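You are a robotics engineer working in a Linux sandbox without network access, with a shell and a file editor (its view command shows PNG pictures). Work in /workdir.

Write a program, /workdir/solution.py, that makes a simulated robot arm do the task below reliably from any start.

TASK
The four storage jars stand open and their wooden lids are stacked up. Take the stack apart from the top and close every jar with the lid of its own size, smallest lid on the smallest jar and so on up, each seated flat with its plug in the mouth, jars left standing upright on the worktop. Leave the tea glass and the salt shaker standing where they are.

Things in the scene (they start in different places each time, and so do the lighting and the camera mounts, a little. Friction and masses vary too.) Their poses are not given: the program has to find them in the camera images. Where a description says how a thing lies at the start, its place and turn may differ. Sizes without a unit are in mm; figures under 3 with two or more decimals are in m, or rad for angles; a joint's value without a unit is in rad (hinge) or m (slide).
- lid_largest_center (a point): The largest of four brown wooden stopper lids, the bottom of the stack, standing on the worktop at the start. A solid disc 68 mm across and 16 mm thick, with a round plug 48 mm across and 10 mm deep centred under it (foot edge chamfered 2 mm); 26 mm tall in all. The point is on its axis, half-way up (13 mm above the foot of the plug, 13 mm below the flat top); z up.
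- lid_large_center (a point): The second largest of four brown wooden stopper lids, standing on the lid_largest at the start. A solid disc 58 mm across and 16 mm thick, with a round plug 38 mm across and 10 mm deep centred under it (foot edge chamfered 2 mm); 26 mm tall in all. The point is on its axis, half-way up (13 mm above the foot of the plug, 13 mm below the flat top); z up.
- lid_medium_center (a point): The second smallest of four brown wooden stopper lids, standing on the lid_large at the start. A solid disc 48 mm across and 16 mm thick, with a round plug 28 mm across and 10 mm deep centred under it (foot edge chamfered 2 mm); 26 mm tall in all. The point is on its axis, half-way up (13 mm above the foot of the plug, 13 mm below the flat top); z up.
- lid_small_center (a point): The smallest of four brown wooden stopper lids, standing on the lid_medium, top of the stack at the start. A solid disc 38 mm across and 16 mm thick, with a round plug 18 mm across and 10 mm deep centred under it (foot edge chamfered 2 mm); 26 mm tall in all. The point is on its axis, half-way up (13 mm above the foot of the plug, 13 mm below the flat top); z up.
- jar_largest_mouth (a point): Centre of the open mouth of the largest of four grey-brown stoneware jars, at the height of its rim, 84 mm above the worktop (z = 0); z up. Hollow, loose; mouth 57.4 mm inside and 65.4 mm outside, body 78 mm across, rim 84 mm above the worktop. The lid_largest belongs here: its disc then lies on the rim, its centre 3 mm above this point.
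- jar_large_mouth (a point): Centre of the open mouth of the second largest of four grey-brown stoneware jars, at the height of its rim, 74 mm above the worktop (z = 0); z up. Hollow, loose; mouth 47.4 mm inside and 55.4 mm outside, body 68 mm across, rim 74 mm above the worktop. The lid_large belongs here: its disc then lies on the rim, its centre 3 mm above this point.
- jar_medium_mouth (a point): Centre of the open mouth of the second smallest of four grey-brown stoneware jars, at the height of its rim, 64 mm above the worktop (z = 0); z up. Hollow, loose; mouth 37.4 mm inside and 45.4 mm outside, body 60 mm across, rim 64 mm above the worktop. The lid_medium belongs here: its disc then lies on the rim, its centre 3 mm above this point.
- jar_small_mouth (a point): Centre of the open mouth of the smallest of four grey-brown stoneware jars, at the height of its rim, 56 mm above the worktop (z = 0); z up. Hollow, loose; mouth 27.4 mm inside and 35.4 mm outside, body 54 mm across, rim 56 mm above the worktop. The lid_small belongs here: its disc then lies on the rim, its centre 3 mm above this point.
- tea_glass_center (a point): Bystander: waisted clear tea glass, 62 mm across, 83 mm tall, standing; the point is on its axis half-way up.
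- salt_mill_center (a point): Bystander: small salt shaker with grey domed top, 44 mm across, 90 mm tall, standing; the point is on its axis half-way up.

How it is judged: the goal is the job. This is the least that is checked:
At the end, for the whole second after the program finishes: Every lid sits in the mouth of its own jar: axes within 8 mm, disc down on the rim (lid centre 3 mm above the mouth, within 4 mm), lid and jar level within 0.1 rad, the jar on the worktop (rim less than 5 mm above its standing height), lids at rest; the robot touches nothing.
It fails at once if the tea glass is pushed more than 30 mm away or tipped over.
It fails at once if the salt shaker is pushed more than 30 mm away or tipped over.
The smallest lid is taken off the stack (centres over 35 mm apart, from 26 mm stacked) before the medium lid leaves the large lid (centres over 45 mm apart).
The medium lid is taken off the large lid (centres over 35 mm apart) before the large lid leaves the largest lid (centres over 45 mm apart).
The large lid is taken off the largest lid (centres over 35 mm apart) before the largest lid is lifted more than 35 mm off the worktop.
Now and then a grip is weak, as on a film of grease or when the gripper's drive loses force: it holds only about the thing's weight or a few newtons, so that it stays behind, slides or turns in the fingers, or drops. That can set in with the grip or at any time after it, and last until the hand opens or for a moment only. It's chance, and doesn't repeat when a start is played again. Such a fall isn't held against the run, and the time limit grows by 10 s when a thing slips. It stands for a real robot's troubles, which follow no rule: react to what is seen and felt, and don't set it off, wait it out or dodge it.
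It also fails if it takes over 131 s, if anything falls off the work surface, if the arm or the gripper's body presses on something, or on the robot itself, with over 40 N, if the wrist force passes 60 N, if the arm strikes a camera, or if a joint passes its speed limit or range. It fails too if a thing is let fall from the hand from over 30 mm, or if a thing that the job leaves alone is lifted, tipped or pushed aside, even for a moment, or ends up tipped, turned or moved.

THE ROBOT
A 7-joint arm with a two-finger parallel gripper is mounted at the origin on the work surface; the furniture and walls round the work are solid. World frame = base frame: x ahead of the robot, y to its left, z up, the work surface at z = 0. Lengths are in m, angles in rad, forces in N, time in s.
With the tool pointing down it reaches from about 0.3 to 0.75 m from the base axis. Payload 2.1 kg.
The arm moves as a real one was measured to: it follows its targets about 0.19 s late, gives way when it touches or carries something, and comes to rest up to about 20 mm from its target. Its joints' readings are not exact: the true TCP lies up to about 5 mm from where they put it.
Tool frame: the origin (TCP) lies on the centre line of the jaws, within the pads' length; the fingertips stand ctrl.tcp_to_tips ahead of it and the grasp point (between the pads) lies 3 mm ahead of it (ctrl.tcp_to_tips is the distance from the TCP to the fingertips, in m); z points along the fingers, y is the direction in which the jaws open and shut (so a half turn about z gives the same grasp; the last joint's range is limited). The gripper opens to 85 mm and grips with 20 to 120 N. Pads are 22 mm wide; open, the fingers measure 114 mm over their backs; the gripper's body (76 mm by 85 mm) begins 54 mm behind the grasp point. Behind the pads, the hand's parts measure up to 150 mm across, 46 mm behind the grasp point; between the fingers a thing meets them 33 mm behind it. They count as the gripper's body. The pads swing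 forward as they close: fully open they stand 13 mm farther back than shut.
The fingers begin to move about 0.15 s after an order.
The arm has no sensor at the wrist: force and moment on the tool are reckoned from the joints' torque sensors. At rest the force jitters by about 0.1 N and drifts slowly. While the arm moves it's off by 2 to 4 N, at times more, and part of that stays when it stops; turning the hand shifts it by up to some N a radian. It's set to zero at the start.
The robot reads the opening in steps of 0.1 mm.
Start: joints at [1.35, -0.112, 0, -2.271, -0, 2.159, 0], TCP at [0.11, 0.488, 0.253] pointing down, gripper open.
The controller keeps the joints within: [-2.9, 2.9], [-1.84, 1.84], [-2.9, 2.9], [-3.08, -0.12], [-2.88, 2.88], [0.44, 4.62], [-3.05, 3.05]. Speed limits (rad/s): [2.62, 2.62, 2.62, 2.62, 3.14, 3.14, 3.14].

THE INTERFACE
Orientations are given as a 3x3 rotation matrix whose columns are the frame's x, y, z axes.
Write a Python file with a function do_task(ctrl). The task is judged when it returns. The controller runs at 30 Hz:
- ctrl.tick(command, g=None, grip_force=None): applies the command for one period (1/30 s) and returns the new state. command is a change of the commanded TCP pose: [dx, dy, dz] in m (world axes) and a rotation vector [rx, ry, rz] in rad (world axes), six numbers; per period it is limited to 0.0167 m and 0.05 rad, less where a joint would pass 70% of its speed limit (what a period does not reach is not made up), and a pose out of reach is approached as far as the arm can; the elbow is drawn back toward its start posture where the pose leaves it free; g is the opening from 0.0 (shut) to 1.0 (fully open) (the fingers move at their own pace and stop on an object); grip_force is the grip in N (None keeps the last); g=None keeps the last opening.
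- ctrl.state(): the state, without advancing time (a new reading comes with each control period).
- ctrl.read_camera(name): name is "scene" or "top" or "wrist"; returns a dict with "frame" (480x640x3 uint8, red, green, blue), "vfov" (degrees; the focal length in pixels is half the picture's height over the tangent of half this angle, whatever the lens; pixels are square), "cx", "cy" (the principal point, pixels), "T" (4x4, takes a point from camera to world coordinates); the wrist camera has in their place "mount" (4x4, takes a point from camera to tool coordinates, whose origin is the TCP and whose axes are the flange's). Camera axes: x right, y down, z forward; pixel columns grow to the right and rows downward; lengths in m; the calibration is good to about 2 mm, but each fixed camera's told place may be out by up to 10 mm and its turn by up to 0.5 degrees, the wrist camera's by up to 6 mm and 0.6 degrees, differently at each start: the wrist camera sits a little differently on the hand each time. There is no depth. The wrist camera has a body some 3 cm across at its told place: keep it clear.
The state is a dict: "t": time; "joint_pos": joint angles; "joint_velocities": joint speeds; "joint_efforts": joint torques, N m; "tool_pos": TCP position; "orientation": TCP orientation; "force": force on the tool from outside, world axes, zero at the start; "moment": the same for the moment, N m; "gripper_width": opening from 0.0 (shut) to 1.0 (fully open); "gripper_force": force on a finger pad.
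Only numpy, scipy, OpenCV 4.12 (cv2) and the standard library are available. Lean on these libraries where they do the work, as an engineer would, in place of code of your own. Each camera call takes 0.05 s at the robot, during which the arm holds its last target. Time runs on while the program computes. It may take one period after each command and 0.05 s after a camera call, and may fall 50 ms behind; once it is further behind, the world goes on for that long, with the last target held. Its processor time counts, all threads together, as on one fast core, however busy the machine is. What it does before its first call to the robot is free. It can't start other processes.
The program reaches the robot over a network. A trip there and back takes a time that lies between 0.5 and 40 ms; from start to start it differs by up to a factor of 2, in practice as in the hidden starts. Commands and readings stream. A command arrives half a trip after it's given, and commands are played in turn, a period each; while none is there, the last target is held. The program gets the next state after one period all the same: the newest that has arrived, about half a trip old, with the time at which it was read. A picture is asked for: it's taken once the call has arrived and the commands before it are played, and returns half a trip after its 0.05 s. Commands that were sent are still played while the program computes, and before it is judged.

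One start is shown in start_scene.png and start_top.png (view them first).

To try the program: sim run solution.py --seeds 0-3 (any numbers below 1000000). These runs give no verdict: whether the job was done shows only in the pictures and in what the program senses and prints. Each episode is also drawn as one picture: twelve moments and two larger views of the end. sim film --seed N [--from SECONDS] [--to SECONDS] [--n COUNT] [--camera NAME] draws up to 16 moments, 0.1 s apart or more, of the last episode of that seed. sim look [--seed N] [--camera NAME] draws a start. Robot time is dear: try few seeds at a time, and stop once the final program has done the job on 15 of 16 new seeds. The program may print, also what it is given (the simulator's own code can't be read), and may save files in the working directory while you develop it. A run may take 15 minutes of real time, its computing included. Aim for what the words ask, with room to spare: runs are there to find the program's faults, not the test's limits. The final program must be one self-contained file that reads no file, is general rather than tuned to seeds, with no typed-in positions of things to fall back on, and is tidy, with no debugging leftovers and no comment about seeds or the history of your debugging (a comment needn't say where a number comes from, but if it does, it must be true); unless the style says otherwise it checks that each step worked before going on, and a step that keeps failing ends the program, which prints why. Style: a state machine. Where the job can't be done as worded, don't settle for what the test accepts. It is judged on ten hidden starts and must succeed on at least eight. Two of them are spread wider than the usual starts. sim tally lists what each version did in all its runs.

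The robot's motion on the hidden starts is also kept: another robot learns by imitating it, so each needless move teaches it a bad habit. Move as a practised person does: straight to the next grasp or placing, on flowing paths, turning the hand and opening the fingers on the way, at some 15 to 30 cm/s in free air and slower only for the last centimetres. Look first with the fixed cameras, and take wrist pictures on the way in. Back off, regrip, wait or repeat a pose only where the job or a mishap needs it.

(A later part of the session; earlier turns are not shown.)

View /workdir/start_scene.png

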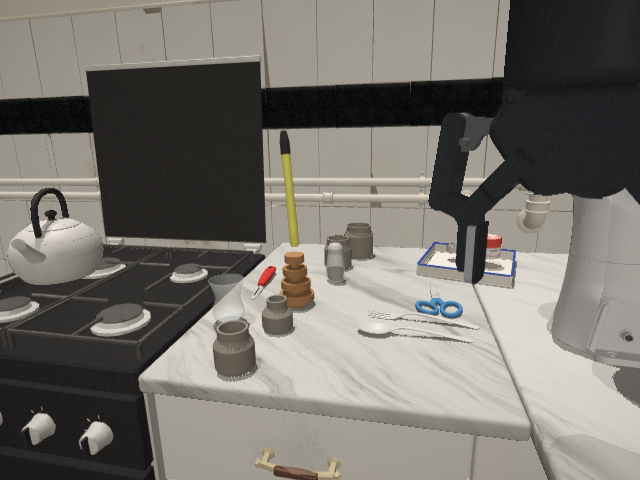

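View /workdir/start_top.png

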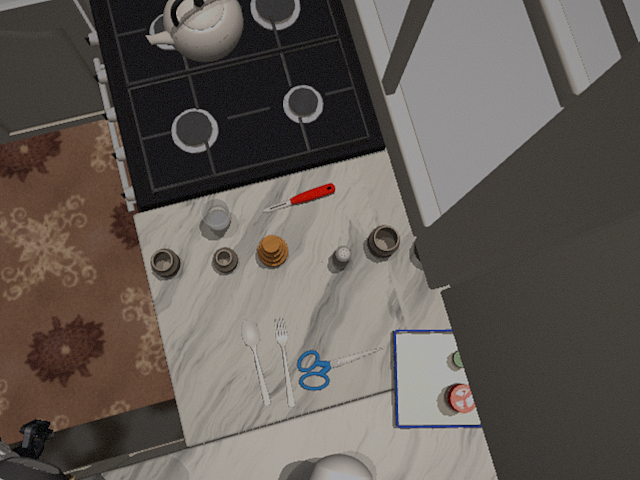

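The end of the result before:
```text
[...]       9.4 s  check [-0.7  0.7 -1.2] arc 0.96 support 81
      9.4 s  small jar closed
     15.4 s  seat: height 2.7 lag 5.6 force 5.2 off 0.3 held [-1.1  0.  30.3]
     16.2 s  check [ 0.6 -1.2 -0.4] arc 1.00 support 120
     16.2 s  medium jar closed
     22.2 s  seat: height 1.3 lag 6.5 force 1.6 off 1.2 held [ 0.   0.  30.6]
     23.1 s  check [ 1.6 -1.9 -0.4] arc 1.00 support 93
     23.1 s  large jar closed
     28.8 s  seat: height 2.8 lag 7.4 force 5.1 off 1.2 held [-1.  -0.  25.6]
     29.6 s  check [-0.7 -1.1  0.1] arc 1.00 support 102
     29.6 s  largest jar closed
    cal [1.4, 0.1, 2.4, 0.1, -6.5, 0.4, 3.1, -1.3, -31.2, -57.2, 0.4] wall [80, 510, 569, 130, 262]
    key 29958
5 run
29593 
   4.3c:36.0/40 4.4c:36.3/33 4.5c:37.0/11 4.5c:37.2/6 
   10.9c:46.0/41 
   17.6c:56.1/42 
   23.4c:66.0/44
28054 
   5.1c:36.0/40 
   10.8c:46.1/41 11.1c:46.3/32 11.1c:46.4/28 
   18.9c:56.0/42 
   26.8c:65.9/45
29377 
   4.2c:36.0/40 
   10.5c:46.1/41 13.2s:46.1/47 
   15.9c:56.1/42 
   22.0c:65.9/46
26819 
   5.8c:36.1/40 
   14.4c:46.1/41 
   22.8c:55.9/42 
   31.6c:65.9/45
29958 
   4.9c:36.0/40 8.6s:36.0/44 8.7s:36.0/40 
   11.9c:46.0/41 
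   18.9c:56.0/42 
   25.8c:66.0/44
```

```bash
cd /workdir; python3 dev/show.py 28054 21.2 23.0 2; python3 dev/show.py 26819 20.5 27.5 4
```

View /workdir/o.png

```bash
cd /workdir; cp $(ls -t pics/film_*_11.png | head -1) f.png
```

View /workdir/f.png

```text
21.21 carry ref [534.8 200.5 124.    0.   -0. ] err [ -0.9 -18.5  26.    5.    9.3] F [-1.6 -2.8  0.4] w 56.0 g 42 cpu 1
21.27 carry ref [534.9 201.5 119.3   0.   -0. ] err [ -1.2 -11.9  28.6   5.1   7.7] F [-1.6 -1.3  0.2] w 56.0 g 42 cpu 0
21.43 carry ref [534.6 201.2 116.2   0.   -0. ] err [-4.8 -1.4 21.6  4.9 -5.8] F [-1.3 -0.1  0. ] w 56.0 g 42 cpu 1
21.49 carry ref [534.5 201.1 114.1   0.   -0. ] err [ -6.3   0.3  18.3   4.7 -13.6] F [-2.4 -2.7  0.3] w 56.0 g 42 cpu 2
21.56 carry ref [534.4 201.  112.6   0.   -0. ] err [ -6.4   0.9  15.4   4.4 -17. ] F [-1.9 -2.1  0.1] w 56.0 g 42 cpu 0
21.62 carry ref [534.4 200.9 111.6   0.   -0. ] err [ -4.5   1.1  12.8   3.8 -12.1] F [-1.5 -2.   0.5] w 56.0 g 42 cpu 1
21.69 carry ref [534.4 200.9 110.9   0.   -0. ] err [-2.4  0.8 10.3  2.5 -7.1] F [-2.2 -1.4  0.6] w 56.0 g 42 cpu 2
21.76 seat ref [534.4 200.9 107.5   0.   -0. ] err [-0.9  0.1 10.7  1.2 -4.1] F [-2.  -1.7 -0.6] w 56.0 g 42 cpu 0
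21.82 seat ref [534.4 200.9 104.2   0.   -0. ] err [-0.3 -0.7 11.4  0.7 -3.5] F [-1.4 -2.4 -0.8] w 56.0 g 42 cpu 0
21.89 seat ref [534.4 200.9 100.9   0.   -0. ] err [-0.5 -1.1 12.8  0.7 -4.8] F [-1.1 -3.2 -0.5] w 56.0 g 42 cpu 3
21.96 seat ref [534.4 200.9  97.5   0.   -0. ] err [-0.9 -0.9 14.9  1.  -6.1] F [-1.1 -3.3  0.2] w 56.0 g 42 cpu 0
22.02 seat ref [534.4 200.9  94.2   0.   -0. ] err [-1.1  0.  17.2  1.3 -5.7] F [-1.9 -3.2  0.2] w 56.0 g 42 cpu 1
22.09 seat ref [534.4 200.9  90.9   0.   -0. ] err [-0.9  1.1 19.   1.7 -4. ] F [-1.1 -1.3  0.1] w 56.0 g 42 cpu 3
22.16 seat ref [534.4 200.9  88.7   0.   -0. ] err [-0.5  1.8 19.   1.9 -2.2] F [-3.6 -1.2  0.9] w 56.0 g 42 cpu 2
22.23 seat ref [534.4 200.9  87.6   0.   -0. ] err [-0.2  1.9 17.3  1.7 -1.6] F [-1.3 -1.1  0. ] w 56.0 g 42 cpu 1
22.29 seat ref [534.4 200.9  86.9   0.   -0. ] err [ 0.1  1.3 14.5  0.6 -2.2] F [-2.5 -1.2  0.5] w 56.0 g 42 cpu 0
22.36 seat ref [534.4 200.9  86.6   0.   -0. ] err [ 0.2  0.3 11.4 -0.9 -3.4] F [-2.1 -1.8 -0.3] w 56.0 g 42 cpu 2
22.43 seat ref [534.4 200.9  86.4   0.   -0. ] err [ 0.3 -0.5  8.4 -2.2 -4.4] F [-2.9 -3.1  4.9] w 56.0 g 43 cpu 0
22.49 seat ref [534.4 200.9  86.3   0.   -0. ] err [ 1.2 -0.4  8.1 -2.5 -1.3] F [-3.5 -3.6  1.8] w 56.0 g 43 cpu 0
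22.56 release ref [534.4 200.9  87.6   0.   -0. ] err [ 1.5 -0.2  6.9 -1.9  0.3] F [-2.9 -3.6  1. ] w 56.0 g 43 cpu 4
22.62 release ref [534.4 200.9  90.    0.   -0. ] err [ 1.5  0.2  4.4 -1.   1.2] F [-2.9 -3.7  1.6] w 56.0 g 43 cpu 1
22.69 release ref [534.4 200.9  91.4   0.   -0. ] err [ 1.4  0.5  3.  -0.1  1.4] F [-2.6 -3.5  2.7] w 56.0 g 43 cpu 0
22.76 release ref [534.4 200.9  92.3   0.   -0. ] err [1.3 0.5 2.  0.3 1.5] F [-2.6 -3.2  0.4] w 62.9 g 0 cpu 3
22.82 reach ref [534.4 200.9  97.    0.   -0. ] err [ 0.8  0.4 -3.2  0.7  0.7] F [-2.3 -1.7  0.2] w 69.8 g 0 cpu 3
22.89 reach ref [534.4 199.8 106.4   0.   -0. ] err [  0.6   1.4 -12.8   0.9   0.4] F [-2.1 -1.7  0.5] w 70.0 g 0 cpu 2
22.96 reach ref [534.3 194.5 113.3   0.   -0. ] err [  0.7   6.5 -19.7   0.8   0.6] F [-2.3 -1.3  0.7] w 70.0 g 0 cpu 1
pic 26 21.36 carry [-0.5  0.1 27.3] | 2 [-0.3 -1.8 -0.2] a0.67 s0.88
20.51 reach ref [  484.2  -176.4   127.6 -1120.5   450. ] err [-14.6  79.3   5.6  97.    6.8] F [-1.6  5.9 -0.4] w 75.0 g 0 cpu 6
20.64 reach ref [  489.2  -211.8   127.6 -1169.5   450. ] err [-14.   80.4   5.6 102.9   8.4] F [-2.6  5.8 -0.6] w 75.0 g 0 cpu 2
20.86 reach ref [  493.9  -246.1   127.6 -1216.6   450. ] err [-11.4  56.6   4.9  75.1   3.5] F [-2.7  4.2  0.1] w 75.0 g 0 cpu 15
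20.99 reach ref [  497.5  -271.9   127.6 -1252.1   450. ] err [-12.2  60.6   3.7  78.3   4. ] F [-1.2  6.3 -0.7] w 75.0 g 0 cpu 0
21.20 reach ref [  499.2  -286.1   114.2 -1272.7   450. ] err [-7.  35.7 17.5 37.1  1.3] F [-0.1  5.7 -0.4] w 75.0 g 0 cpu 10
21.33 reach ref [  499.2  -288.9    94.5 -1277.9   450. ] err [-4.6 16.  35.9 19.5  5.2] F [-0.9  5.7  0.2] w 75.0 g 0 cpu 3
21.54 reach ref [  499.   -289.6    85.  -1279.4   450. ] err [-2.8  3.7 28.3  9.8 -0.5] F [-1.   5.6  0.4] w 75.0 g 0 cpu 0
21.68 reach ref [  498.9  -289.8    80.5 -1279.8   450. ] err [ -2.4   3.5  17.2   6.5 -10.6] F [-1.2  3.8  0.1] w 75.0 g 0 cpu 1
21.81 grasp ref [  498.8  -289.9    75.  -1279.9   450. ] err [-1.6  2.1 11.4 -0.7 -9.1] F [-0.7  5.8  0.1] w 75.0 g 0 cpu 4
21.94 grasp ref [  498.8  -289.9    65.6 -1280.    450. ] err [-1.8 -0.2 13.7 -3.3 -4.1] F [-1.1  5.8 -0.5] w 75.0 g 0 cpu 1
22.07 grasp ref [  498.8  -289.9    59.1 -1280.    450. ] err [-1.  -0.4 16.2 -3.1 -2.5] F [ 0.   4.5 -0.2] w 75.0 g 0 cpu 2
22.21 grasp ref [  498.8  -289.9    57.1 -1280.    450. ] err [-0.2  1.4 12.7 -2.1 -1.9] F [0.3 5.5 0.2] w 75.0 g 0 cpu 3
22.34 grasp ref [  498.8  -289.9    56.5 -1280.    450. ] err [-1.3  2.2  5.6 -1.7 -3.2] F [-0.3  5.   0.9] w 75.0 g 0 cpu 3
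22.48 grasp ref [  498.8  -289.9    56.4 -1280.    450. ] err [-1.7  0.7 -0.1 -1.8 -4.6] F [ 0.7  6.7 -0.5] w 75.0 g 0 cpu 0
22.61 grasp ref [  498.8  -289.9    56.3 -1280.    450. ] err [-0.1 -1.2 -1.7 -1.6 -2.2] F [-1.   5.1 -1. ] w 63.5 g 0 cpu 0
22.74 grasp ref [  498.8  -289.9    56.3 -1280.    450. ] err [ 1.6 -1.3 -0.4 -1.   2.1] F [-0.7  5.7  0.1] w 55.9 g 42 cpu 0
22.88 carry ref [  498.8  -289.9    69.6 -1280.    450. ] err [  2.3  -0.1 -13.6   0.4   3.1] F [-0.3  4.9 -0.9] w 55.9 g 42 cpu 2
23.01 carry ref [  498.8  -289.9    96.3 -1280.    450. ] err [  2.3   0.1 -40.4   0.8   3.1] F [-1.   3.9 -1.3] w 55.9 g 42 cpu 1
23.14 carry ref [  498.8  -289.9   122.7 -1280.    450. ] err [  4.1  -0.4 -62.9  -1.7   5.6] F [-0.8  5.3 -3.1] w 55.9 g 42 cpu 0
23.27 carry ref [  500.6  -279.4   137.3 -1280.    450. ] err [  5.9 -14.6 -59.2  -5.9  11.2] F [-1.3  5.  -3.3] w 55.9 g 42 cpu 2
23.41 carry ref [  505.3  -252.1   142.3 -1280.    450. ] err [  3.8 -43.6 -34.9  -8.1  14.2] F [-1.6  3.8 -1.4] w 55.9 g 42 cpu 0
23.54 carry ref [  511.5  -215.3   144.  -1280.    450. ] err [ -1.1 -71.9  -9.8  -8.3  15.1] F [ 0.5  3.9 -0.4] w 55.9 g 42 cpu 2
23.68 carry ref [  517.8  -178.4   144.6 -1280.    450. ] err [ -6.6 -84.3   3.    5.9   9.6] F [0.2 3.4 0.5] w 55.9 g 42 cpu 2
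23.81 carry ref [  524.   -141.6   144.8 -1280.    450. ] err [ -9.6 -83.2   4.2  13.2   0.8] F [-1.1  4.1 -0.6] w 55.9 g 42 cpu 2
23.94 carry ref [  530.2  -104.8   144.9 -1280.    450. ] err [-10.4 -77.4   0.4  13.5  -5.1] F [ 0.2  4.6 -1.6] w 55.9 g 42 cpu 0
24.07 carry ref [  536.5   -68.    144.9 -1280.    450. ] err [-11.9 -74.4  -2.3  14.4  -4.9] F [ 0.3  4.1 -1.9] w 55.9 g 42 cpu 0
24.21 carry ref [  542.7   -31.2   144.9 -1280.    450. ] err [-15.  -76.1  -2.3  16.7  -1.2] F [-0.3  4.8 -1.6] w 55.9 g 42 cpu 4
24.34 carry ref [  549.      5.6   144.9 -1280.    450. ] err [-16.1 -79.1   1.6  14.9  -0.4] F [-0.5  4.2 -0.8] w 55.9 g 42 cpu 2
24.48 carry ref [  555.2    42.4   144.9 -1280.    450. ] err [-15.5 -79.9   7.1  12.6  -0.1] F [ 0.2  4.3 -0.9] w 55.9 g 42 cpu 0
24.69 carry ref [  561.3    79.2   145.2 -1280.    450. ] err [-12.3 -55.4   7.2  13.9  -0.2] F [-1.   4.8 -1.6] w 55.9 g 42 cpu 12
24.82 carry ref [  567.2   116.1   145.5 -1280.    450. ] err [-13.7 -64.1   4.8  16.9  -0.1] F [-0.7  4.  -0.9] w 55.9 g 42 cpu 0
24.96 carry ref [  573.1   153.    145.5 -1280.    450. ] err [-14.7 -79.4   3.8  13.6  -0.7] F [-1.8  3.3 -0.7] w 55.9 g 42 cpu 2
25.09 carry ref [  579.    189.8   145.6 -1280.    450. ] err [-14.7 -85.8   4.9  10.9  -1.2] F [-1.   2.  -2.1] w 55.9 g 42 cpu 2
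25.30 carry ref [  584.9   226.2   145.6 -1280.    450. ] err [-12.7 -60.4   6.9  13.2   0.3] F [-0.5  5.7 -1.1] w 55.9 g 42 cpu 10
25.43 carry ref [  589.6   254.9   145.6 -1280.    450. ] err [-14.  -60.6   5.7  15.5   1.5] F [-0.7  4.7 -2.4] w 55.9 g 42 cpu 2
25.64 carry ref [  592.6   272.    137.6 -1280.    450. ] err [ -8.1 -38.4  13.4  12.2  -2.2] F [ 1.5  5.5 -0.3] w 55.9 g 42 cpu 8
25.77 carry ref [  593.5   275.5   122.4 -1280.    450. ] err [ -5.2 -19.1  27.5  13.4  -2.3] F [-0.4  5.6 -0.3] w 55.9 g 42 cpu 4
25.98 carry ref [  593.4   276.4   115.  -1280.    450. ] err [-3.   0.7 22.2 14.  -2.7] F [-1.2  5.3  0.8] w 55.9 g 42 cpu 2
26.12 carry ref [  593.1   276.6   111.6 -1280.    450. ] err [-2.3  0.8 13.1 14.2  3.9] F [-2.1  5.3  0.3] w 55.9 g 42 cpu 1
26.25 seat ref [  593.1   276.7   104.9 -1280.    450. ] err [-1.1 -2.6 12.  11.1  8.3] F [-1.7  4.2 -1.8] w 55.9 g 42 cpu 0
26.38 seat ref [  593.    276.7    98.3 -1280.    450. ] err [ 0.8 -2.5 15.4  6.   3.9] F [-1.3  3.9 -0.6] w 55.9 g 42 cpu 0
26.52 seat ref [  593.    276.7    91.6 -1280.    450. ] err [ 0.9 -0.2 19.7  3.9  1.2] F [-1.   5.  -1.1] w 55.9 g 42 cpu 0
26.65 seat ref [  593.    276.7    87.2 -1280.    450. ] err [-0.5  1.4 19.2  3.6  3.4] F [-1.2  5.3 -0.9] w 55.9 g 42 cpu 2
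26.78 seat ref [  593.    276.7    86.  -1280.    450. ] err [-1.4  1.1 13.4  3.9  4.4] F [-1.   4.5 -0.4] w 55.9 g 42 cpu 3
26.92 seat ref [  593.    276.7    85.6 -1280.    450. ] err [ 0.1 -0.4  9.   0.8  4. ] F [-2.4  5.3  1. ] w 55.9 g 43 cpu 0
27.05 release ref [  593.    276.7    89.7 -1280.    450. ] err [ 0.7 -0.6  5.  -4.8  2.9] F [-1.5  5.   0.2] w 55.9 g 43 cpu 2
27.18 release ref [  593.    276.7    92.3 -1280.    450. ] err [ 0.3 -0.4  2.4 -7.7  3.9] F [ 0.4  4.8 -1. ] w 62.8 g 0 cpu 0
27.32 reach ref [  592.8   275.6   106.8 -1280.    450. ] err [ -0.3   1.6 -12.2 -10.5   3.2] F [-0.2  5.1 -0.1] w 70.0 g 0 cpu 1
27.45 reach ref [  590.4   260.9   118.2 -1280.    450. ] err [  2.1  16.5 -23.3 -13.1   3.4] F [ 0.4  5.7 -1.2] w 70.0 g 0 cpu 1
pic 22 20.73 reach None | 7 [-1.2 -1.   2. ] a0.46 s0.82 | 6 [ 0.5 -0.4 -0.6] a0.33 s0.90 | 3 [ 0.  -1.5 -0.3] a0.83 s0.38
pic 23 21.13 reach None | 7 [-1.3  2.9  2.5] a0.67 s0.81 | 6 [-0.6  1.3 -0.3] a0.58 s0.92
pic 24 21.44 reach None | 7 [-0.9  1.9  2.1] a0.67 s0.85 | 6 [-0.3 -0.2  0.9] a0.58 s0.93
pic 25 24.62 carry [-7.4  0.  28.8] | 3 [-1.9  2.6  2.1] a0.58 s0.88
pic 26 25.20 carry [-4.8  0.3 28. ]
pic 27 25.57 carry [-5.   0.3 27.4] | 2 [ 0.4 -3.8 -4.1] a0.62 s0.60
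pic 28 25.92 carry [-5.3  0.3 26.6] | 2 [-1.3  0.9  2.7] a1.00 s0.71
```

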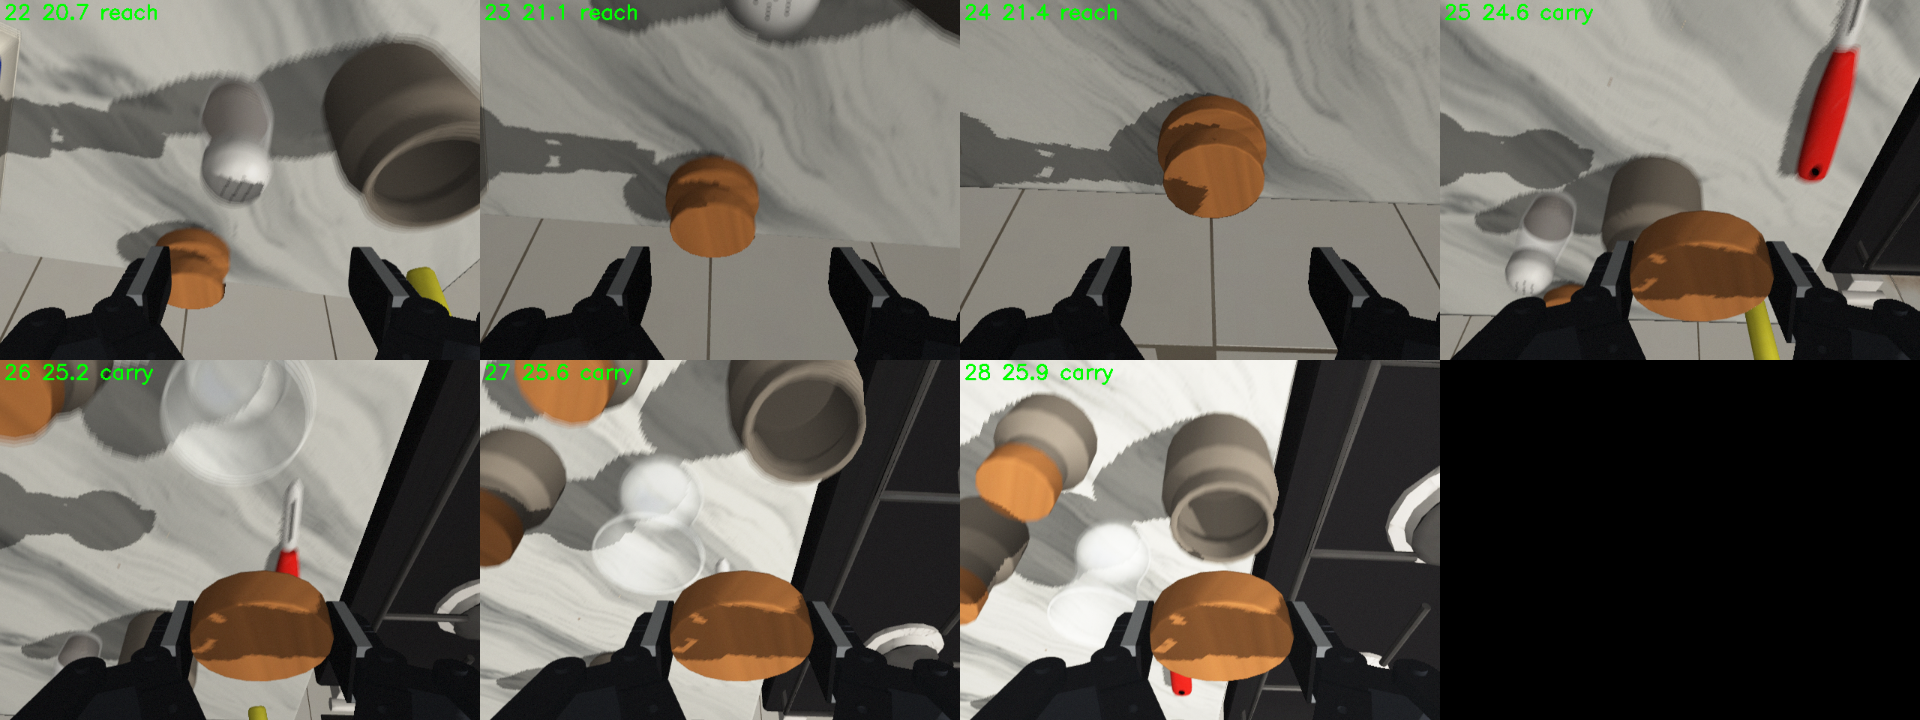

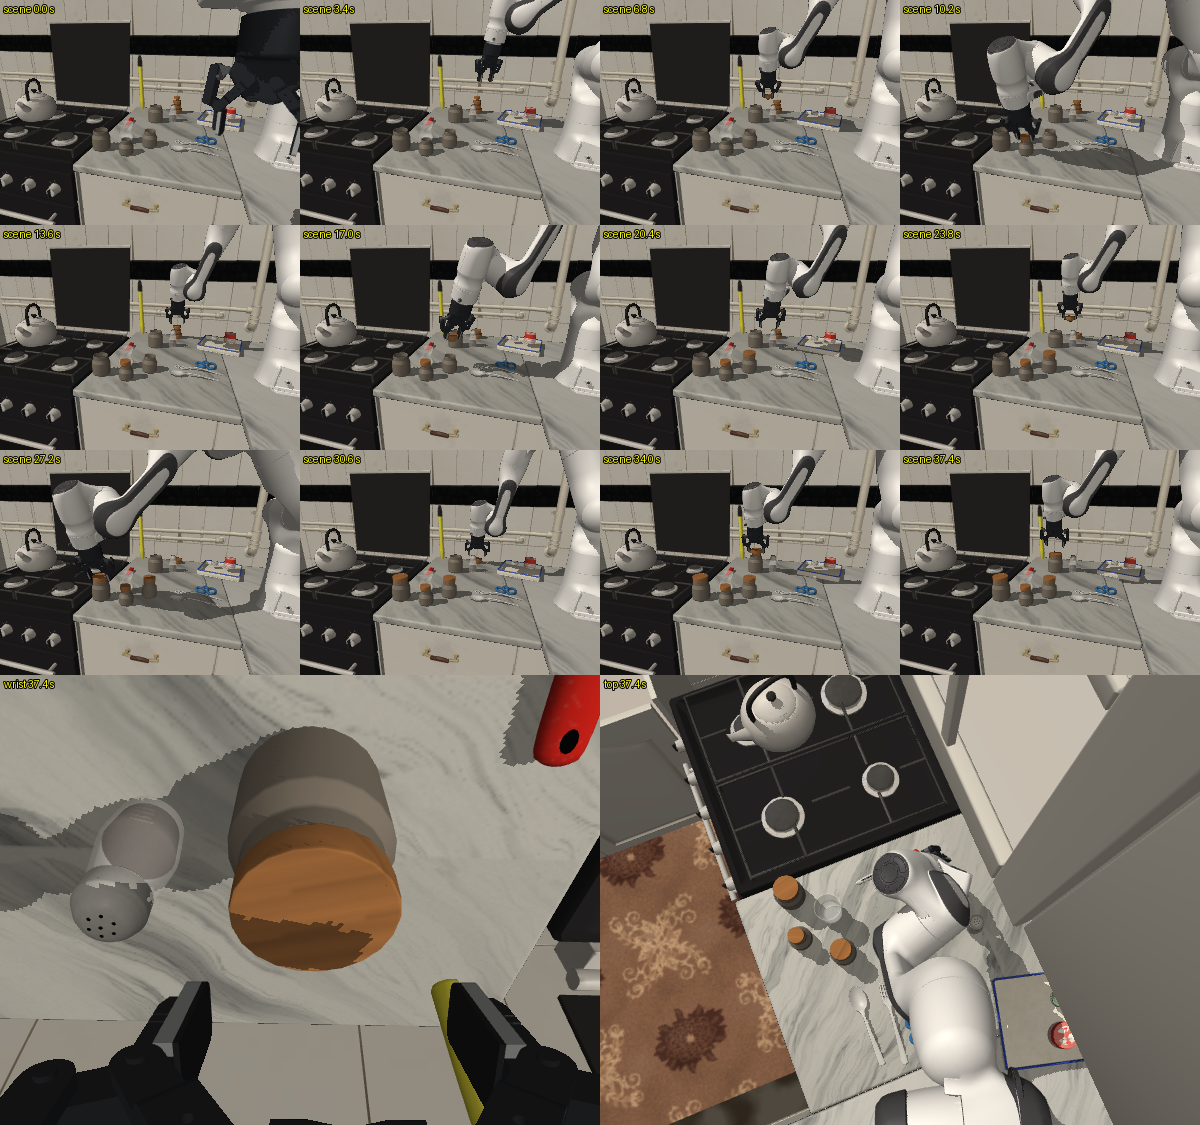

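```bash
cd /workdir; python3 - <<'E'
s=open('solution.py').read()
def rep(a,b,n=1):
    global s
    assert s.count(a)>=1,a
    s=s.replace(a,b)
rep("np.multiply(LID_R, 0.99)]","np.multiply(LID_R, 0.994)]")
rep("LID_H, PLUG_H = 0.026, 0.010\n","LID_H, PLUG_H = 0.026, 0.010\nDISC_Z = (LID_H + PLUG_H) / 2                       # from a lid's foot to the middle of its disc\n")
rep("WORK_BOX = np.array([[0.30, -0.38], [0.76, 0.42]])","WORK_BOX = np.array([[0.28, -0.38], [0.76, 0.42]])\nUP = np.array([0.0, 0.0, 1.0])")
rep("GRIP_DEPTH = 0.012       # fingertips below the lid's top","GRIP_DEPTH = 0.004       # fingertips below the middle of the disc")
rep("LEANS = (0.0, 0.15, 0.3, 0.45)\n","LEANS = (0.0, 0.15, 0.3, 0.45)      # near the wall the hand leans away from it\nMAX_LEAN, TIP_LEAN = 0.82, -1.1     # for gripping a fallen lid, and for tipping one back onto its plug\n")
rep("""

def sample(image""","""
LID_POINTS = [np.array([(a * np.cos(t), a * np.sin(t), z - DISC_Z) for a, z in ((r - 0.011, 0), (r, PLUG_H), (r, LID_H))
                        for t in np.arange(32) * np.pi / 16]) for r in LID_R]


def sample(image""")
rep('''class Plan:
''','''def find_fallen_lid(view, border, lid, floors):
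    """How a lid lies: (score, middle of its disc, axis, floor), from the ways it can rest on the given heights.

    Its outline is nearly convex, so a border pixel is compared with the lid's farthest point along its normal.
    """
    border = border[::len(border) // 80 + 1]
    uv, normal = border[:, :2], border[:, 2:]
    ways = [(0.0, 0.0), (np.pi, 0.0)] + [(tilt, k * np.pi / 4) for tilt in (0.28, 0.695, np.pi / 2) for k in range(8)]
    tilt, heading, floor = np.array([(*way, z) for z in floors for way in ways]).T
    body = LID_POINTS[lid] @ turned(np.outer(tilt, (0, 1, 0))).transpose(0, 2, 1)
    height = floor - body[..., 2].min(1)
    middle = (uv - normal * view.f * LID_R[lid] / (view.o[2] - floors[0])).mean(0)
    centre = np.column_stack([view.at_height(middle, height[:, None]), height])
    prior = np.diag([1e3, 1e3, 1e6, 1.0])
    for width in np.geomspace(25, 2, 8):
        points = centre[:, None] + body @ turned(np.outer(heading, UP)).transpose(0, 2, 1)
        reach = normal @ view.project(points).transpose(0, 2, 1)
        miss = (uv * normal).sum(1) - reach.max(2)
        farthest = np.take_along_axis(points, reach.argmax(2)[..., None], 1)
        q = (farthest - view.o) @ view.R
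        slope = np.concatenate([np.broadcast_to(normal, q[..., :2].shape), -(normal * q[..., :2]).sum(2, keepdims=True) / q[..., 2:]], 2)
        slope = slope @ view.R.T * view.f / q[..., 2:]
        J = np.concatenate([slope, np.cross(farthest - centre[:, None], slope)[..., 2:]], 2)
        w = 1 / (1 + (miss / width) ** 2) ** 2
        weighted = (J * w[..., None]).transpose(0, 2, 1)
        pull = weighted @ miss[..., None] + prior[:, 2:3] * (height - centre[:, 2])[:, None, None]
        step = np.linalg.solve(weighted @ J + prior, pull)[..., 0]
        centre, heading = centre + step[:, :3], heading + np.clip(step[:, 3], -0.4, 0.4)
    inside = view.project(centre[:, None] + 0.8 * (points - centre[:, None]))
    bare = sample(((view.vivid | view.stone) == 0) & view.free, inside).mean(1)
    level = np.abs(np.sin(tilt)) < 0.01
    score = w.mean(1) - bare - 20 * np.abs(centre[:, 2] - height) + 0.08 * level + 0.02 * (tilt < 1)
    k = score.argmax()
    axis = np.array([np.sin(tilt[k]) * np.cos(heading[k]), np.sin(tilt[k]) * np.sin(heading[k]), np.cos(tilt[k])])
    return score[k], centre[k], axis, floor[k]


class Plan:
''')
rep("""        self.hints, self.low, self.glass, self.shaker = [], [], None, None
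""","""        self.hints, self.low, self.glass, self.shaker = [], [], None, None
        self.fallen, self.axis, self.trail = None, UP, []    # a lid that got away, its axis, where it may be
""")
rep("""            self.see_stack(view, wood)
""","""            self.see_stack(view, wood)
        if self.fallen is not None:
            self.see_fallen(view, wood)
""")
rep("for i in sorted({3, self.stacked[0]}, reverse=True):","for i in sorted({3, self.stacked[0] if self.fallen is None else 3}, reverse=True):")
rep('''    def see_shaker(self, view):''','''    def lose(self, lid, near):
        for group in (self.stacked, self.closed):
            if lid in group:
                group.remove(lid)
        self.fallen, self.axis, self.trail = lid, UP, [near[:2]]
        self.forget(self.LID + lid)

    def forget(self, mark):
        for other in range(self.LID, self.LID + 4) if mark - self.LID in self.stacked else [mark]:
            self.known[other], self.seen[other] = False, 0

    def lids_in_place(self):
        """(lid, foot) for those on the stack and on their jars."""
        return ([(i, self.place(self.LID + i)) for i in self.stacked]
                + [(i, self.place(i) + (JAR_H[i] - PLUG_H) * UP) for i in self.closed])

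    def see_fallen(self, view, wood):
        lid, table, found = self.fallen, self.x[self.TABLE], []
        tops = [(self.place(i), NECK_R[i], JAR_H[i] + (LID_H - PLUG_H if i in self.closed else -0.008))
                for i in range(4) if self.known[i]]
        tops += [(self.place(self.LID + i), LID_R[i], self.rest[i] + LID_H) for i in self.stacked[:1]]
        for border in wood:
            for i, foot in self.lids_in_place():
                if len(border) >= 15:
                    border = border[Fit(view, border, LID_SHAPE[i], foot, rounds=1).miss > 7]
            if len(border) < 15:
                continue
            middle = border[:, :2].mean(0)
            under = [(xy, r, table + z) for xy, r, z in tops if distance(view.at_height(middle, z + DISC_Z), xy) < r + LID_R[lid]]
            score, centre, axis, floor = find_fallen_lid(view, border, lid, [table] + [z for _, _, z in under])
            borne = floor == table or any(z == floor and distance(centre, xy) < r for xy, r, z in under)
            if score > 0.4 and borne and on_worktop(centre[:2], 0.0):
                found.append((score, centre - DISC_Z * axis, axis))
        if found:
            _, foot, self.axis = max(found, key=lambda f: f[0])
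            self.put(self.LID + lid, foot, 0.002)
            self.rest[lid], self.seen[self.LID + lid] = foot[2] - table, 1

    def spot_fallen(self, shot):
        """Add to the trail any wood in a fixed camera's picture that the other lids don't explain."""
        view = View(shot, shot["T"][:3, :3], shot["T"][:3, 3], wood_tint=0.38)
        others = [view.project(foot + DISC_Z * UP) for _, foot in self.lids_in_place()]
        for border in self.patches(view, view.wood, 40):
            middle = border[:, :2].mean(0)
            xy = view.at_height(middle, 0.015)
            if on_worktop(xy) and all(distance(middle, uv) > 20 for uv in others):
                self.trail.insert(0, xy)

    def see_shaker(self, view):''')
rep("""        for other in range(4):
            if self.known[other] and distance(self.place(other), fit.place) < 0.04:
                self.known[other], self.seen[other] = False, 0
""","""        for other in range(4):
            if self.known[other] and distance(self.place(other), fit.place) < 0.04:
                self.forget(other)
""")
rep("""        if but >= self.LID or self.known[but]:""","""        if but is None or but >= self.LID or self.known[but]:""")
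rep("and but - self.LID not in self.stacked:","and but not in [self.LID + i for i in self.stacked]:")
rep('''        """Rows of (x, y, radius, height) for all that stands on the worktop, but for one landmark."""''','''        """Rows of (x, y, radius, height) for all that stands on the worktop, but for one landmark or none."""''')
rep("""            centre = tcp.reshape(-1, 3).mean(0)
            for x, y, radius, height in self.things[np.hypot(*(self.things[:, :2] - centre[:2]).T) < 0.07 + 3 * self.things[:, 2]]:
""","""            low, high = p.reshape(-1, 3).min(0)[:2] - 0.09, p.reshape(-1, 3).max(0)[:2] + 0.09
            for x, y, radius, height in self.things[((self.things[:, :2] > low) & (self.things[:, :2] < high)).all(1)]:
""")
rep("above = tcp + (0, 0, 1) * np.maximum","above = tcp + UP * np.maximum")
rep("""        error = (self.ideal - self.pose) * self.correcting
""","""        error = self.ideal - self.pose
""")
rep("calm * self.TRIM_RATE * PERIOD * error,","calm * self.TRIM_RATE * PERIOD * self.trimming * error,")
rep("self.trim, self.correcting =","self.trim, self.trimming =")
rep('''    def stay(self):
        self.step(np.zeros(5))

''','')
a=s.index("# ================================================================== the job"); b=s.index("def do_task")
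s=s[:a]+'''# ================================================================== the job
class Job:
    """The state machine; each state is a method that returns the next one.

    survey -> reach -> grasp -> carry -> seat -> reach (next lid) ... -> withdraw
    A lost lid leads to recover -> reach; one that can't be seated as it is held, to set_down -> recover.
    """

    def __init__(self, ctrl):
        self.ctrl = ctrl
        self.map = self.arm = None
        self.lid = 0                  # the lid in work
        self.held = None              # foot of the held lid's axis, in tool axes
        self.gripped = None           # the same as it was when the fingers closed
        self.gone = False             # the last picture showed no lid between the fingers
        self.to_check = None          # a lid just seated that hasn't been looked at yet
        self.stance = np.zeros(2)     # yaw and lean at the next stop
        self.level = 0.0              # the lean at which the lid, once gripped, is level
        self.spare = np.inf           # the hand's clearance at the planned grasp
        self.chores = deque()         # computing left over from a picture, done a piece a period
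        self.failures = Counter()

    def run(self):
        state = self.survey
        while state is not None:
            state = state()

    def note(self, text):
        print("%5.1f s  %s" % (self.arm.state["t"], text))

    def failed(self, why):
        """Count a mishap, and give up if it keeps happening."""
        why = "%s lid: %s" % (NAMES[self.lid], why)
        self.failures[why] += 1
        self.note(why)
        if self.failures[why] >= TRIES:
            raise GiveUp("%s (%d times)" % (why, TRIES))
        return self.failures[why]

    def name(self, mark):
        return "the %s %s" % (NAMES[self.lid], "jar" if mark < Map.LID else "lid")

    # -------------------------------------------------------------- looking
    def look(self):
        """A wrist picture; returns its view and its wooden borders, those of a held lid left out."""
        before = self.ctrl.state()
        shot = self.ctrl.read_camera("wrist")
        view = self.map.wrist_view(shot, before, self.ctrl.state())
        wood = view.borders(view.wood, 900, 5)
        if self.held is not None:
            wood = self.see_held(view, wood)
        self.map.see(view, wood)
        self.chores = deque([lambda: self.map.see_shaker(view), lambda: self.map.see_glass(view)])
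        return view, wood

    def see_held(self, view, wood):
        """Measure where the lid sits in the fingers."""
        frame = view.hand @ hand_frame(0, self.level).T
        expected = view.tcp + view.hand @ self.gripped
        face = view.project(expected + (LID_POINTS[self.lid] * (0.5, 0.5, 0) + DISC_Z * UP) @ frame.T)
        self.gone = sample(view.wood, face).mean() < 0.3
        if not wood:
            return wood
        border = np.vstack(wood)
        fit = Fit(view, border, LID_SHAPE[self.lid], expected, height_slack=0.0008, reach=16.0, sharp=2.0, rounds=8, frame=frame)
        if fit.arc >= 0.25 and fit.support > 15 and np.linalg.norm(fit.place - expected) < 0.014:
            self.held = (fit.place - view.tcp) @ view.hand
        rest = border[np.abs(fit.miss) > 8]
        return [rest] if len(rest) >= 12 else []

    def lost_grip(self):
        return self.gone or abs(self.arm.width - 2 * LID_R[self.lid]) > 0.005

    # -------------------------------------------------------------- where to go
    def opening_for(self, spare):
        return min(2 * LID_R[self.lid] + spare, MAX_OPENING)

    def pick_tcp(self, foot, axis, frames):
        """The TCP for fingertips on the disc's rim, the pads' corners clear of the worktop."""
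        square = -frames[..., 2] @ axis > 0.85
        tips = foot + (DISC_Z - GRIP_DEPTH * square)[..., None] * axis
        tips[..., 2] = np.maximum(tips[..., 2], self.map.x[Map.TABLE] + 0.003 + 0.011 * np.abs(frames[..., 2, 0]))
        return tips - frames[..., 2] * tips_ahead(2 * LID_R[self.lid])

    def seat_foot(self, jar_foot):
        return jar_foot + (JAR_H[self.lid] - PLUG_H) * UP

    def held_points(self, frame):
        """The held lid's rims relative to the TCP, for a hand turned as `frame`."""
        return (self.held + (LID_POINTS[self.lid] + DISC_Z * UP) @ hand_frame(0, self.level)) @ frame.T

    def hang(self):
        """How far the lowest part, lid or fingertip, is below the TCP."""
        frame = hand_frame(*self.arm.ref[3:])
        tips = -frame[2, 2] * tips_ahead(self.arm.width) + 0.011 * abs(frame[2, 0])
        return tips if self.held is None else max(tips, -self.held_points(frame)[:, 2].min())

    def whereabouts(self, mark, searched):
        """The foot of a jar or lid, or failing that the next place to look for it."""
        if self.map.known[mark]:
            return self.map.place(mark)
        if mark < Map.LID:
            likely = [xy for xy, i in sorted(self.map.hints, key=lambda h: abs(h[1] - mark))]
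        else:
            likely = self.map.trail
        sweep = [WALL_POINT + depth * WALL_NORMAL + along * ALONG_WALL for depth, along in
                 ((0.13, 0.19), (0.13, 0.07), (0.15, 0.29), (0.35, 0.27), (0.35, 0.12), (0.56, 0.15), (0.56, 0.3))]
        for xy in likely + sweep:
            xy = xy + max(0.11 - from_wall(xy), 0) * WALL_NORMAL
            if all(distance(xy, done) > 0.03 for done in searched):
                return np.append(xy, self.map.rest[self.lid] if mark >= Map.LID else 0.0)
        raise GiveUp("%s is nowhere to be seen" % self.name(mark))

    def room(self, mark, spare):
        return Room(self.opening_for(spare), self.map.mount[:3, 3], self.map.obstacles(mark))

    @staticmethod
    def in_range(yaws, foot, limit=2.3):
        """Which turns of the hand keep the last joint well within its range."""
        return (np.abs(yaws - np.arctan2(foot[1], foot[0])) < limit) & (np.abs(yaws) < limit + 0.1)

    def yaws(self, foot):
        yaws = self.stance[0] + 0.16 * np.arange(-32, 33)
        return yaws[self.in_range(yaws, foot)]

    def nearer_wall(self, mark, foot):
        """A place that's only roughly known is planned for as if it were closer to the wall."""
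        doubt = min(self.map.doubt(mark), 0.03) if self.map.known[mark] else 0.04
        return foot - np.append(WALL_NORMAL, 0) * np.clip(from_wall(foot[:2]) - 0.065, 0, doubt)

    def ways_to_grip(self, foot, axis):
        """Rows of (yaw, lean, level). The jaws must close on a diameter of the disc that lies flat."""
        tilt = np.arccos(np.clip(axis[2], -1, 1))
        if tilt < 0.1:
            return np.array([(yaw, lean, lean) for yaw in self.yaws(foot) for lean in LEANS])
        if tilt > 3:
            return np.array([(yaw, MAX_LEAN, MAX_LEAN - np.pi) for yaw in self.yaws(foot)])
        ways = []
        for sign in (1, -1):
            yaw = np.arctan2(-sign * axis[1], -sign * axis[0])
            leans = [sign * MAX_LEAN] if tilt > 1 else [level + sign * tilt for level in (-0.3, -0.15) + LEANS]
            ways += [(yaw, lean, lean - sign * tilt) for lean in leans if abs(lean) <= MAX_LEAN and self.in_range(yaw, foot, 2.5)]
        return np.array(ways)

    def plan_pick(self, foot):
        """The stance for the grasp. The lid must come level at the jar, so the lean has to suit the jar too."""
        mark, axis = Map.LID + self.lid, self.map.axis
        foot = self.nearer_wall(mark, foot)
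        yaw, lean, level = self.ways_to_grip(foot, axis).T
        frames = hand_frame(yaw, lean)
        cost, spare = self.room(mark, PICK_SPARE).cost(self.pick_tcp(foot, axis, frames), frames, self.arm.ref, yaw, lean)
        cost += 0.5 * np.abs(yaw - self.stance[0]) + 0.8 * np.abs(lean - self.stance[1])
        if axis[2] > 0.5:
            seat = self.seat_foot(self.nearer_wall(self.lid, self.whereabouts(self.lid, [])))
            levels, which = np.unique(level.round(3), return_inverse=True)
            yaws = self.yaws(seat)
            frames = hand_frame(yaws, levels[:, None])
            later, _ = self.room(self.lid, RELEASE_SPARE).cost(self.pick_tcp(seat, UP, frames), frames)
            cost += (later[which] + 0.45 * np.abs(yaw[:, None] - yaws)).min(1) + np.maximum(2.5 * level, -5 * level)
        k = cost.argmin()
        self.stance, self.level, self.spare = np.array([yaw[k], lean[k]]), level[k], spare[k]

    def plan_place(self, foot):
        seat = self.seat_foot(self.nearer_wall(self.lid, foot))
        yaws = self.yaws(seat)
        frames = hand_frame(yaws, self.level)
        cost, _ = self.room(self.lid, RELEASE_SPARE).cost(seat - frames @ self.held, frames, self.arm.ref, yaws, self.level)
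        self.stance = np.array([yaws[(cost + 0.5 * np.abs(yaws - self.stance[0])).argmin()], self.level])

    def plan_set_down(self):
        """A free spot nearby and the stance that leaves the lid on its plug, or tipping onto it."""
        lean = max(self.level, TIP_LEAN)
        grid = np.array([(along, depth) for along in np.arange(0.12, 0.35, 0.04) for depth in np.arange(0.15, 0.62, 0.04)])
        spots = WALL_POINT + grid @ np.array([ALONG_WALL, WALL_NORMAL])
        room = self.room(None, RELEASE_SPARE)
        free = (np.linalg.norm(spots[:, None] - room.things[:, :2], axis=2) - room.things[:, 2]).min(1) - LID_R[self.lid]
        crowding = (np.maximum(0.05 - free, 0) / 0.012) ** 2 + 3 * np.linalg.norm(spots - self.arm.ref[:2], axis=1)
        options = []
        for k in np.argsort(crowding + 100 * (spots[:, 0] < 0.42))[:10]:
            yaws = self.yaws(spots[k])
            frames = hand_frame(yaws, lean)
            z = self.map.x[Map.TABLE] - self.held_points(frames[0])[:, 2].min()
            tcp = np.column_stack([spots[k] - (frames @ self.held)[:, :2], np.full(len(yaws), z)])
            cost = room.cost(tcp, frames, self.arm.ref, yaws, lean)[0] + 0.5 * np.abs(yaws - self.stance[0]) + crowding[k]
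            options.append((cost.min(), np.append(tcp[cost.argmin()], (yaws[cost.argmin()], lean))))
        return min(options, key=lambda option: option[0])[1]

    def pick_goal(self, foot):
        return np.append(self.pick_tcp(foot, self.map.axis, hand_frame(*self.stance)), self.stance)

    def place_goal(self, foot):
        return np.append(self.seat_foot(foot) - hand_frame(*self.stance) @ self.held, self.stance)

    # -------------------------------------------------------------- moves
    def travel(self, mark, goal_of, plan, hover, tolerance, watch):
        """Hop to a jar or lid, looking on the way, until the hand is lined up `hover()` above its goal.

        `watch` is called each period; a state it returns ends the hop and is passed on.
        """
        arm, world, searched, settled = self.arm, self.map, [], 0
        looks = deque([0.11, LAST_LOOK] if world.located(mark) and all(world.seen[:4]) else [0.30, 0.16, 0.07, LAST_LOOK])
        plan(self.whereabouts(mark, searched))
        deadline = arm.state["t"] + 25
        while arm.state["t"] < deadline:
            foot = self.whereabouts(mark, searched)
            goal = goal_of(foot)
            travel_z = world.x[Map.TABLE] + CLEAR_Z + self.hang() + (0 if world.known[mark] else 0.025)
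            hover_z = goal[2] + hover() if world.located(mark) else max(travel_z, goal[2] + hover() + 0.02)
            arm.arc(goal, hover_z, travel_z)
            gap = arm.gap_to(goal, actual=True)
            aloft = arm.pose[2] > travel_z - 0.02 or (gap < 0.03 and world.located(mark))
            if looks and gap < looks[0] and aloft and self.to_check is None:
                while looks and gap < looks[0]:
                    looks.popleft()
                self.look()
                if gap < LAST_LOOK and mark % 4 != world.fallen and world.seen[mark] > 1:
                    self.chores.clear()
                else:
                    self.chores.append(lambda: plan(self.whereabouts(mark, searched)))
            elif self.chores:
                self.chores.popleft()()
            interrupt = watch()
            if interrupt is not None:
                return interrupt
            if looks or self.chores:
                continue
            foot = self.whereabouts(mark, searched)
            goal = goal_of(foot)
            if arm.gap_to(goal, actual=True) > 0.02:
                looks.append(LAST_LOOK)
            elif world.located(mark):
                settled += 1
                if distance(arm.pose, goal) < tolerance * (1 + settled / 45) and arm.ref[2] < goal[2] + hover() + 0.008:
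                    return None
            else:
                searched.append(foot)
                world.forget(mark)
                looks = deque([0.16, 0.07, LAST_LOOK])
                plan(self.whereabouts(mark, searched))
        raise GiveUp("the hand can't get over %s" % self.name(mark))

    def lower(self, goal):
        """Down until something carries the lid; returns how far above the goal that was."""
        arm = self.arm
        baseline, stalled = np.mean(arm.forces, 0)[2], 0
        arm.trimming[2] = 0
        for _ in range(75):
            z = arm.pose[2]
            arm.toward(goal, goal[2] - 0.005, climb=CREEP, ease=8.0)
            stalled = stalled + 1 if z - arm.pose[2] < 0.0002 and arm.ref[2] < goal[2] - 0.003 else 0
            if self.lost_grip() or arm.push()[2] - baseline > 5 or stalled >= 2:
                break
        arm.trimming[2] = 1
        return arm.pose[2] - goal[2]

    def let_go(self):
        arm = self.arm
        here, z = arm.ref.copy(), arm.pose[2] - 0.001
        arm.opening = self.opening_for(RELEASE_SPARE)
        for _ in range(45):
            arm.toward(here, z, climb=CREEP)
            if arm.width > 2 * LID_R[self.lid] + 0.002:
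                self.held = None
                return
        raise GiveUp("the fingers don't open")

    def next_lid(self):
        """The lid in work is on its jar."""
        self.map.closed.append(self.lid)
        if self.lid == 3:
            return self.withdraw
        self.lid += 1
        return self.reach

    def check_seat(self):
        """One picture of the lid just seated; returns a state only if it isn't in its jar's mouth."""
        i, self.to_check = self.to_check, None
        view, wood = self.look()
        expected = self.map.place(i) + (JAR_H[i] - PLUG_H) * UP
        if wood:
            fit = Fit(view, np.vstack(wood), LID_SHAPE[i], expected, height_slack=0.004, reach=16.0, sharp=2.0, rounds=8)
            DEBUG("check %s arc %.2f support %.0f" % (((fit.place - expected) * 1000).round(1), fit.arc, fit.support))
            if fit.arc >= 0.4 and distance(fit.place, expected) < 0.0062 and abs(fit.place[2] - expected[2]) < 0.0035:
                self.note("%s jar closed" % NAMES[i])
                return None
        self.lid = i
        self.failed("it doesn't look seated")
        return self.recover

    # -------------------------------------------------------------- states
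    def survey(self):
        top, scene, wrist = (self.ctrl.read_camera(name) for name in ("top", "scene", "wrist"))
        self.map = Map(wrist["mount"])
        self.map.calibrate(wrist)
        self.map.survey(top, scene)
        self.arm = Arm(self.ctrl, self.map.hand)
        return self.reach

    def reach(self):
        """To the lid in work, checking the last lid's seat and opening the fingers on the way."""
        arm, start_z = self.arm, self.arm.pose[2]

        def watch():
            if self.to_check is None:
                arm.opening = self.opening_for(PICK_SPARE)
            elif arm.pose[2] > start_z + 0.018:
                return self.check_seat()
            return None

        def hover():
            return 0.020 + LID_R[self.lid] * np.hypot(*self.map.axis[:2])

        return self.travel(Map.LID + self.lid, self.pick_goal, self.plan_pick, hover, 0.003, watch) or self.grasp

    def grasp(self):
        arm, world, i = self.arm, self.map, self.lid
        if world.fallen == i and self.spare < -0.004:
            raise GiveUp("the %s lid has fallen where the hand can't get at it" % NAMES[i])
        goal = self.pick_goal(world.place(Map.LID + i))
        baseline = np.mean(arm.forces, 0)[2]
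        for _ in range(75):
            arm.toward(goal, goal[2], climb=1.4 * CREEP, ease=8.0)
            if arm.pose[2] < goal[2] + 0.006:
                break
            if arm.push()[2] - baseline > 8 or arm.pose[2] - arm.ideal[2] > 0.012:
                self.failed("the fingers met something on the way down")
                return self.recover
        arm.opening, widths = 0.0, deque(maxlen=3)
        for _ in range(45):
            arm.toward(goal, goal[2], climb=CREEP)
            widths.append(arm.width)
            if arm.width < 2 * LID_R[i] + 0.002 and (np.ptp(widths) < 0.0004 or arm.width < 2 * LID_R[i] - 0.005):
                break
        self.gone = False
        if self.lost_grip():
            self.failed("the fingers didn't close on it")
            return self.recover
        self.held = self.gripped = (world.place(Map.LID + i) - arm.pose[:3]) @ arm.frame * (1, 0, 1)
        world.take_off(i)
        return self.carry if abs(self.level) < 0.5 else self.set_down

    def carry(self):
        def watch():
            return self.dropped if self.lost_grip() else None

        return self.travel(self.lid, self.place_goal, self.plan_place, lambda: PLUG_H + 0.008, 0.002, watch) or self.seat

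    def seat(self):
        """Down into the mouth; stopping a plug's depth too high means the plug has met the rim."""
        goal = self.place_goal(self.map.place(self.lid))
        height = self.lower(goal)
        DEBUG("seat: height %.1f off %.1f held %s gripped %s" % (1000 * height, 1000 * distance(self.arm.pose, goal), (self.held * 1000).round(1), (self.gripped * 1000).round(1)))
        if self.lost_grip():
            return self.dropped
        if height > 0.006:
            self.map.loosen(self.lid, 0.004)
            return self.lift_off if self.failed("its plug caught on the rim") % 2 else self.set_down
        self.let_go()
        self.to_check = self.lid
        return self.next_lid()

    def lift_off(self):
        """Far enough up for a fresh look at the jar."""
        self.rise(self.arm.ref.copy(), self.arm.pose[2] + 0.025)
        return self.carry

    def rise(self, over, z):
        for _ in range(60):
            self.arm.toward(over, z)
            if self.arm.pose[2] > z - 0.006 and self.arm.gap_to(over, actual=True) < 0.015:
                break

    def set_down(self):
        """Stand the lid on the worktop for a fresh grip."""
        arm, goal = self.arm, self.plan_set_down()
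        self.stance = goal[3:]
        for _ in range(300):
            arm.arc(goal, goal[2] + 0.015, self.map.x[Map.TABLE] + CLEAR_Z + self.hang())
            if self.lost_grip():
                return self.dropped
            if arm.gap_to(goal, actual=True) < 0.008 and arm.ref[2] < goal[2] + 0.025:
                break
        self.lower(goal)
        self.let_go()
        self.failed("it had to be set down for a new grip")
        return self.recover

    def dropped(self):
        self.failed("it slipped from the fingers")
        return self.recover

    def recover(self):
        """Draw back a little and find the lid again."""
        arm, world, i = self.arm, self.map, self.lid
        over = arm.pose[:5].copy()
        over[:2] += 0.15 * arm.ideal_rate[:2]
        self.held, self.gone, arm.opening = None, False, self.opening_for(PICK_SPARE)
        world.lose(i, over)
        self.rise(over, min(over[2] + 0.04, 0.19))
        self.look()
        if not world.known[Map.LID + i]:
            world.spot_fallen(self.ctrl.read_camera("top"))
        elif world.axis[2] > 0.99:
            foot = world.place(Map.LID + i)
            seat = self.seat_foot(world.place(i))
            if world.known[i] and distance(foot, seat) < 0.007 and abs(foot[2] - seat[2]) < 0.004:
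                self.note("%s jar closed" % NAMES[i])
                world.take_off(i)
                return self.next_lid()
        DEBUG("found %s %s axis %s" % (world.known[4+i], (1000*world.place(4+i)).round(), world.axis.round(2)))
        return self.reach

    def withdraw(self):
        arm = self.arm
        here = arm.ref.copy()
        for _ in range(90):
            arm.toward(here, here[2] + 0.05)
            retry = self.check_seat() if self.to_check is not None and arm.pose[2] > here[2] + 0.03 else None
            if retry is not None:
                return retry
            if self.to_check is None and arm.ref[2] > here[2] + 0.048:
                return None
        raise GiveUp("the hand doesn't rise from the last jar")


'''+s[b:]
rep("from collections import deque","from collections import Counter, deque")
rep("TRIES = 4\n","PICK_SPARE, RELEASE_SPARE = 0.017, 0.012    # opening beyond the lid's diameter\nLAST_LOOK = 0.012        # the last picture of a hop is taken this close to the goal\nTRIES = 4\n")
rep('''    def forget(self, mark):''','''    def take_off(self, lid):
        """The lid no longer lies where it was; those under it may have been dragged a little."""
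        if lid in self.stacked:
            self.stacked.remove(lid)
        for other in self.stacked:
            self.loosen(self.LID + other, 0.001)
        self.fallen, self.axis, self.trail = None, UP, []

    def forget(self, mark):''')
rep('''    def loosen(self''','''    def located(self, mark):
        """Whether the wrist camera has pinned it down; a lid on the stack goes by the stack's base."""
        return self.known[mark] and (self.seen[mark] > 0 or (mark - self.LID in self.stacked and self.seen[self.LID + 3] > 0))

    def loosen(self''')
open('solution.py','w').write(s)

w=open('dev/wrap.py').read()
w=w.replace("            st = ctrl.tick(c, g, f)","""            if where[0] == 'carry':
                s.n = getattr(s, 'n', 0) + 1
                if job.lid in drops and s.n >= drops[job.lid]: s.until = len(log) + 4; del drops[job.lid]
            else: s.n = 0
            if len(log) < getattr(s, 'until', 0): g = min(1, (2 * LID_R[job.lid] + .002) / .085)
            st = ctrl.tick(c, g, f)""").replace("    log, pics, ev = [], [], []","    log, pics, ev = [], [], []; drops = dict(DROPS)")
w+="DROPS = {}\nDEBUG = lambda t: print('        ', t)\n"
open('dev/wrap.py','w').write(w)
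E
cat > dev/go.sh <<'E'
cd /workdir; cat solution.py dev/wrap.py > dev/run.py; echo "VERBOSE=False; $2" >> dev/run.py; sim run dev/run.py --seeds $1 | grep -v drawn | sed 's/(forces smoothed.*limit)//' | tee out.txt;  python3 dev/grip.py $(grep key out.txt | awk '{print $2}')
E
bash dev/go.sh 3,7 "DROPS={0:25,1:28,2:1,3:30}"
```

```text
seed 3: ran (50.13 s, 0.07 s of it while the program computed)
  peaks : {'wrist_N': 5.62, 'joint_speed': 0.67}
  printed:
      6.9 s  small lid: it slipped from the fingers
             found True [560.  -8.  25.] axis [ 0.  0. -1.]
     21.8 s  small lid: it had to be set down for a new grip
             found False [558. -12.  27.] axis [0. 0. 1.]
    Stopping: the hand can't get over the small lid
    cal [1.6, -0.3, 2.4, -2.4, -7.1, -0.2, 5.9, -2.5, -40.4, -50.6, 1.5] wall [532, 443, 174, 588, 70]
    key 29533
seed 7: ran (33.27 s, 0.05 s of it while the program computed)
  peaks : {'wrist_N': 3.23, 'joint_speed': 0.72}
  printed:
      6.1 s  small lid: it slipped from the fingers
             found True [539.  59.  23.] axis [ 0. -0. -1.]
    Stopping: the hand can't get over the small lid
    cal [0.3, -1.3, 1.2, 4.6, -6.9, -0.7, 2.2, -0.7, -40.3, -52.4, 0.6] wall [433, 624, 532, 146, 262]
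    key 29108
2 run
29533 
   5.8c:36.0/40 6.8c:39.2/0 6.8c:39.9/0 6.9c:36.5/0 7.0r:21.8/0 7.0r:16.8/0 7.0r:11.8/0 7.1r:6.8/0 7.1r:1.8/0 7.2r:5.4/0 7.2r:10.2/0 7.2r:15.2/0 7.2r:20.1/0 7.3r:25.1/0 7.3r:30.1/0 7.3r:35.0/0 7.4r:39.9/0 7.4r:44.9/0 7.5r:49.8/0 7.5r:54.1/0 7.5r:54.9/0 
   21.8r:48.7/0 21.9r:49.9/0 22.0r:53.5/0 22.0r:54.9/2
29108 
   4.9c:36.0/40 5.9c:38.5/0 5.9c:39.8/0 6.0c:37.5/0 6.1c:32.9/0 6.1r:28.0/0 6.1r:23.0/0 6.2r:18.1/0 6.2r:13.1/0 6.2r:8.1/0 6.3r:9.3/0 6.3r:14.0/0 6.3r:18.9/0 6.4r:23.9/0 6.4r:28.7/0 6.4r:33.7/0 6.5r:38.7/0 6.5r:43.7/0 6.5r:48.6/0 6.6r:53.5/0 6.6r:54.9/0
```

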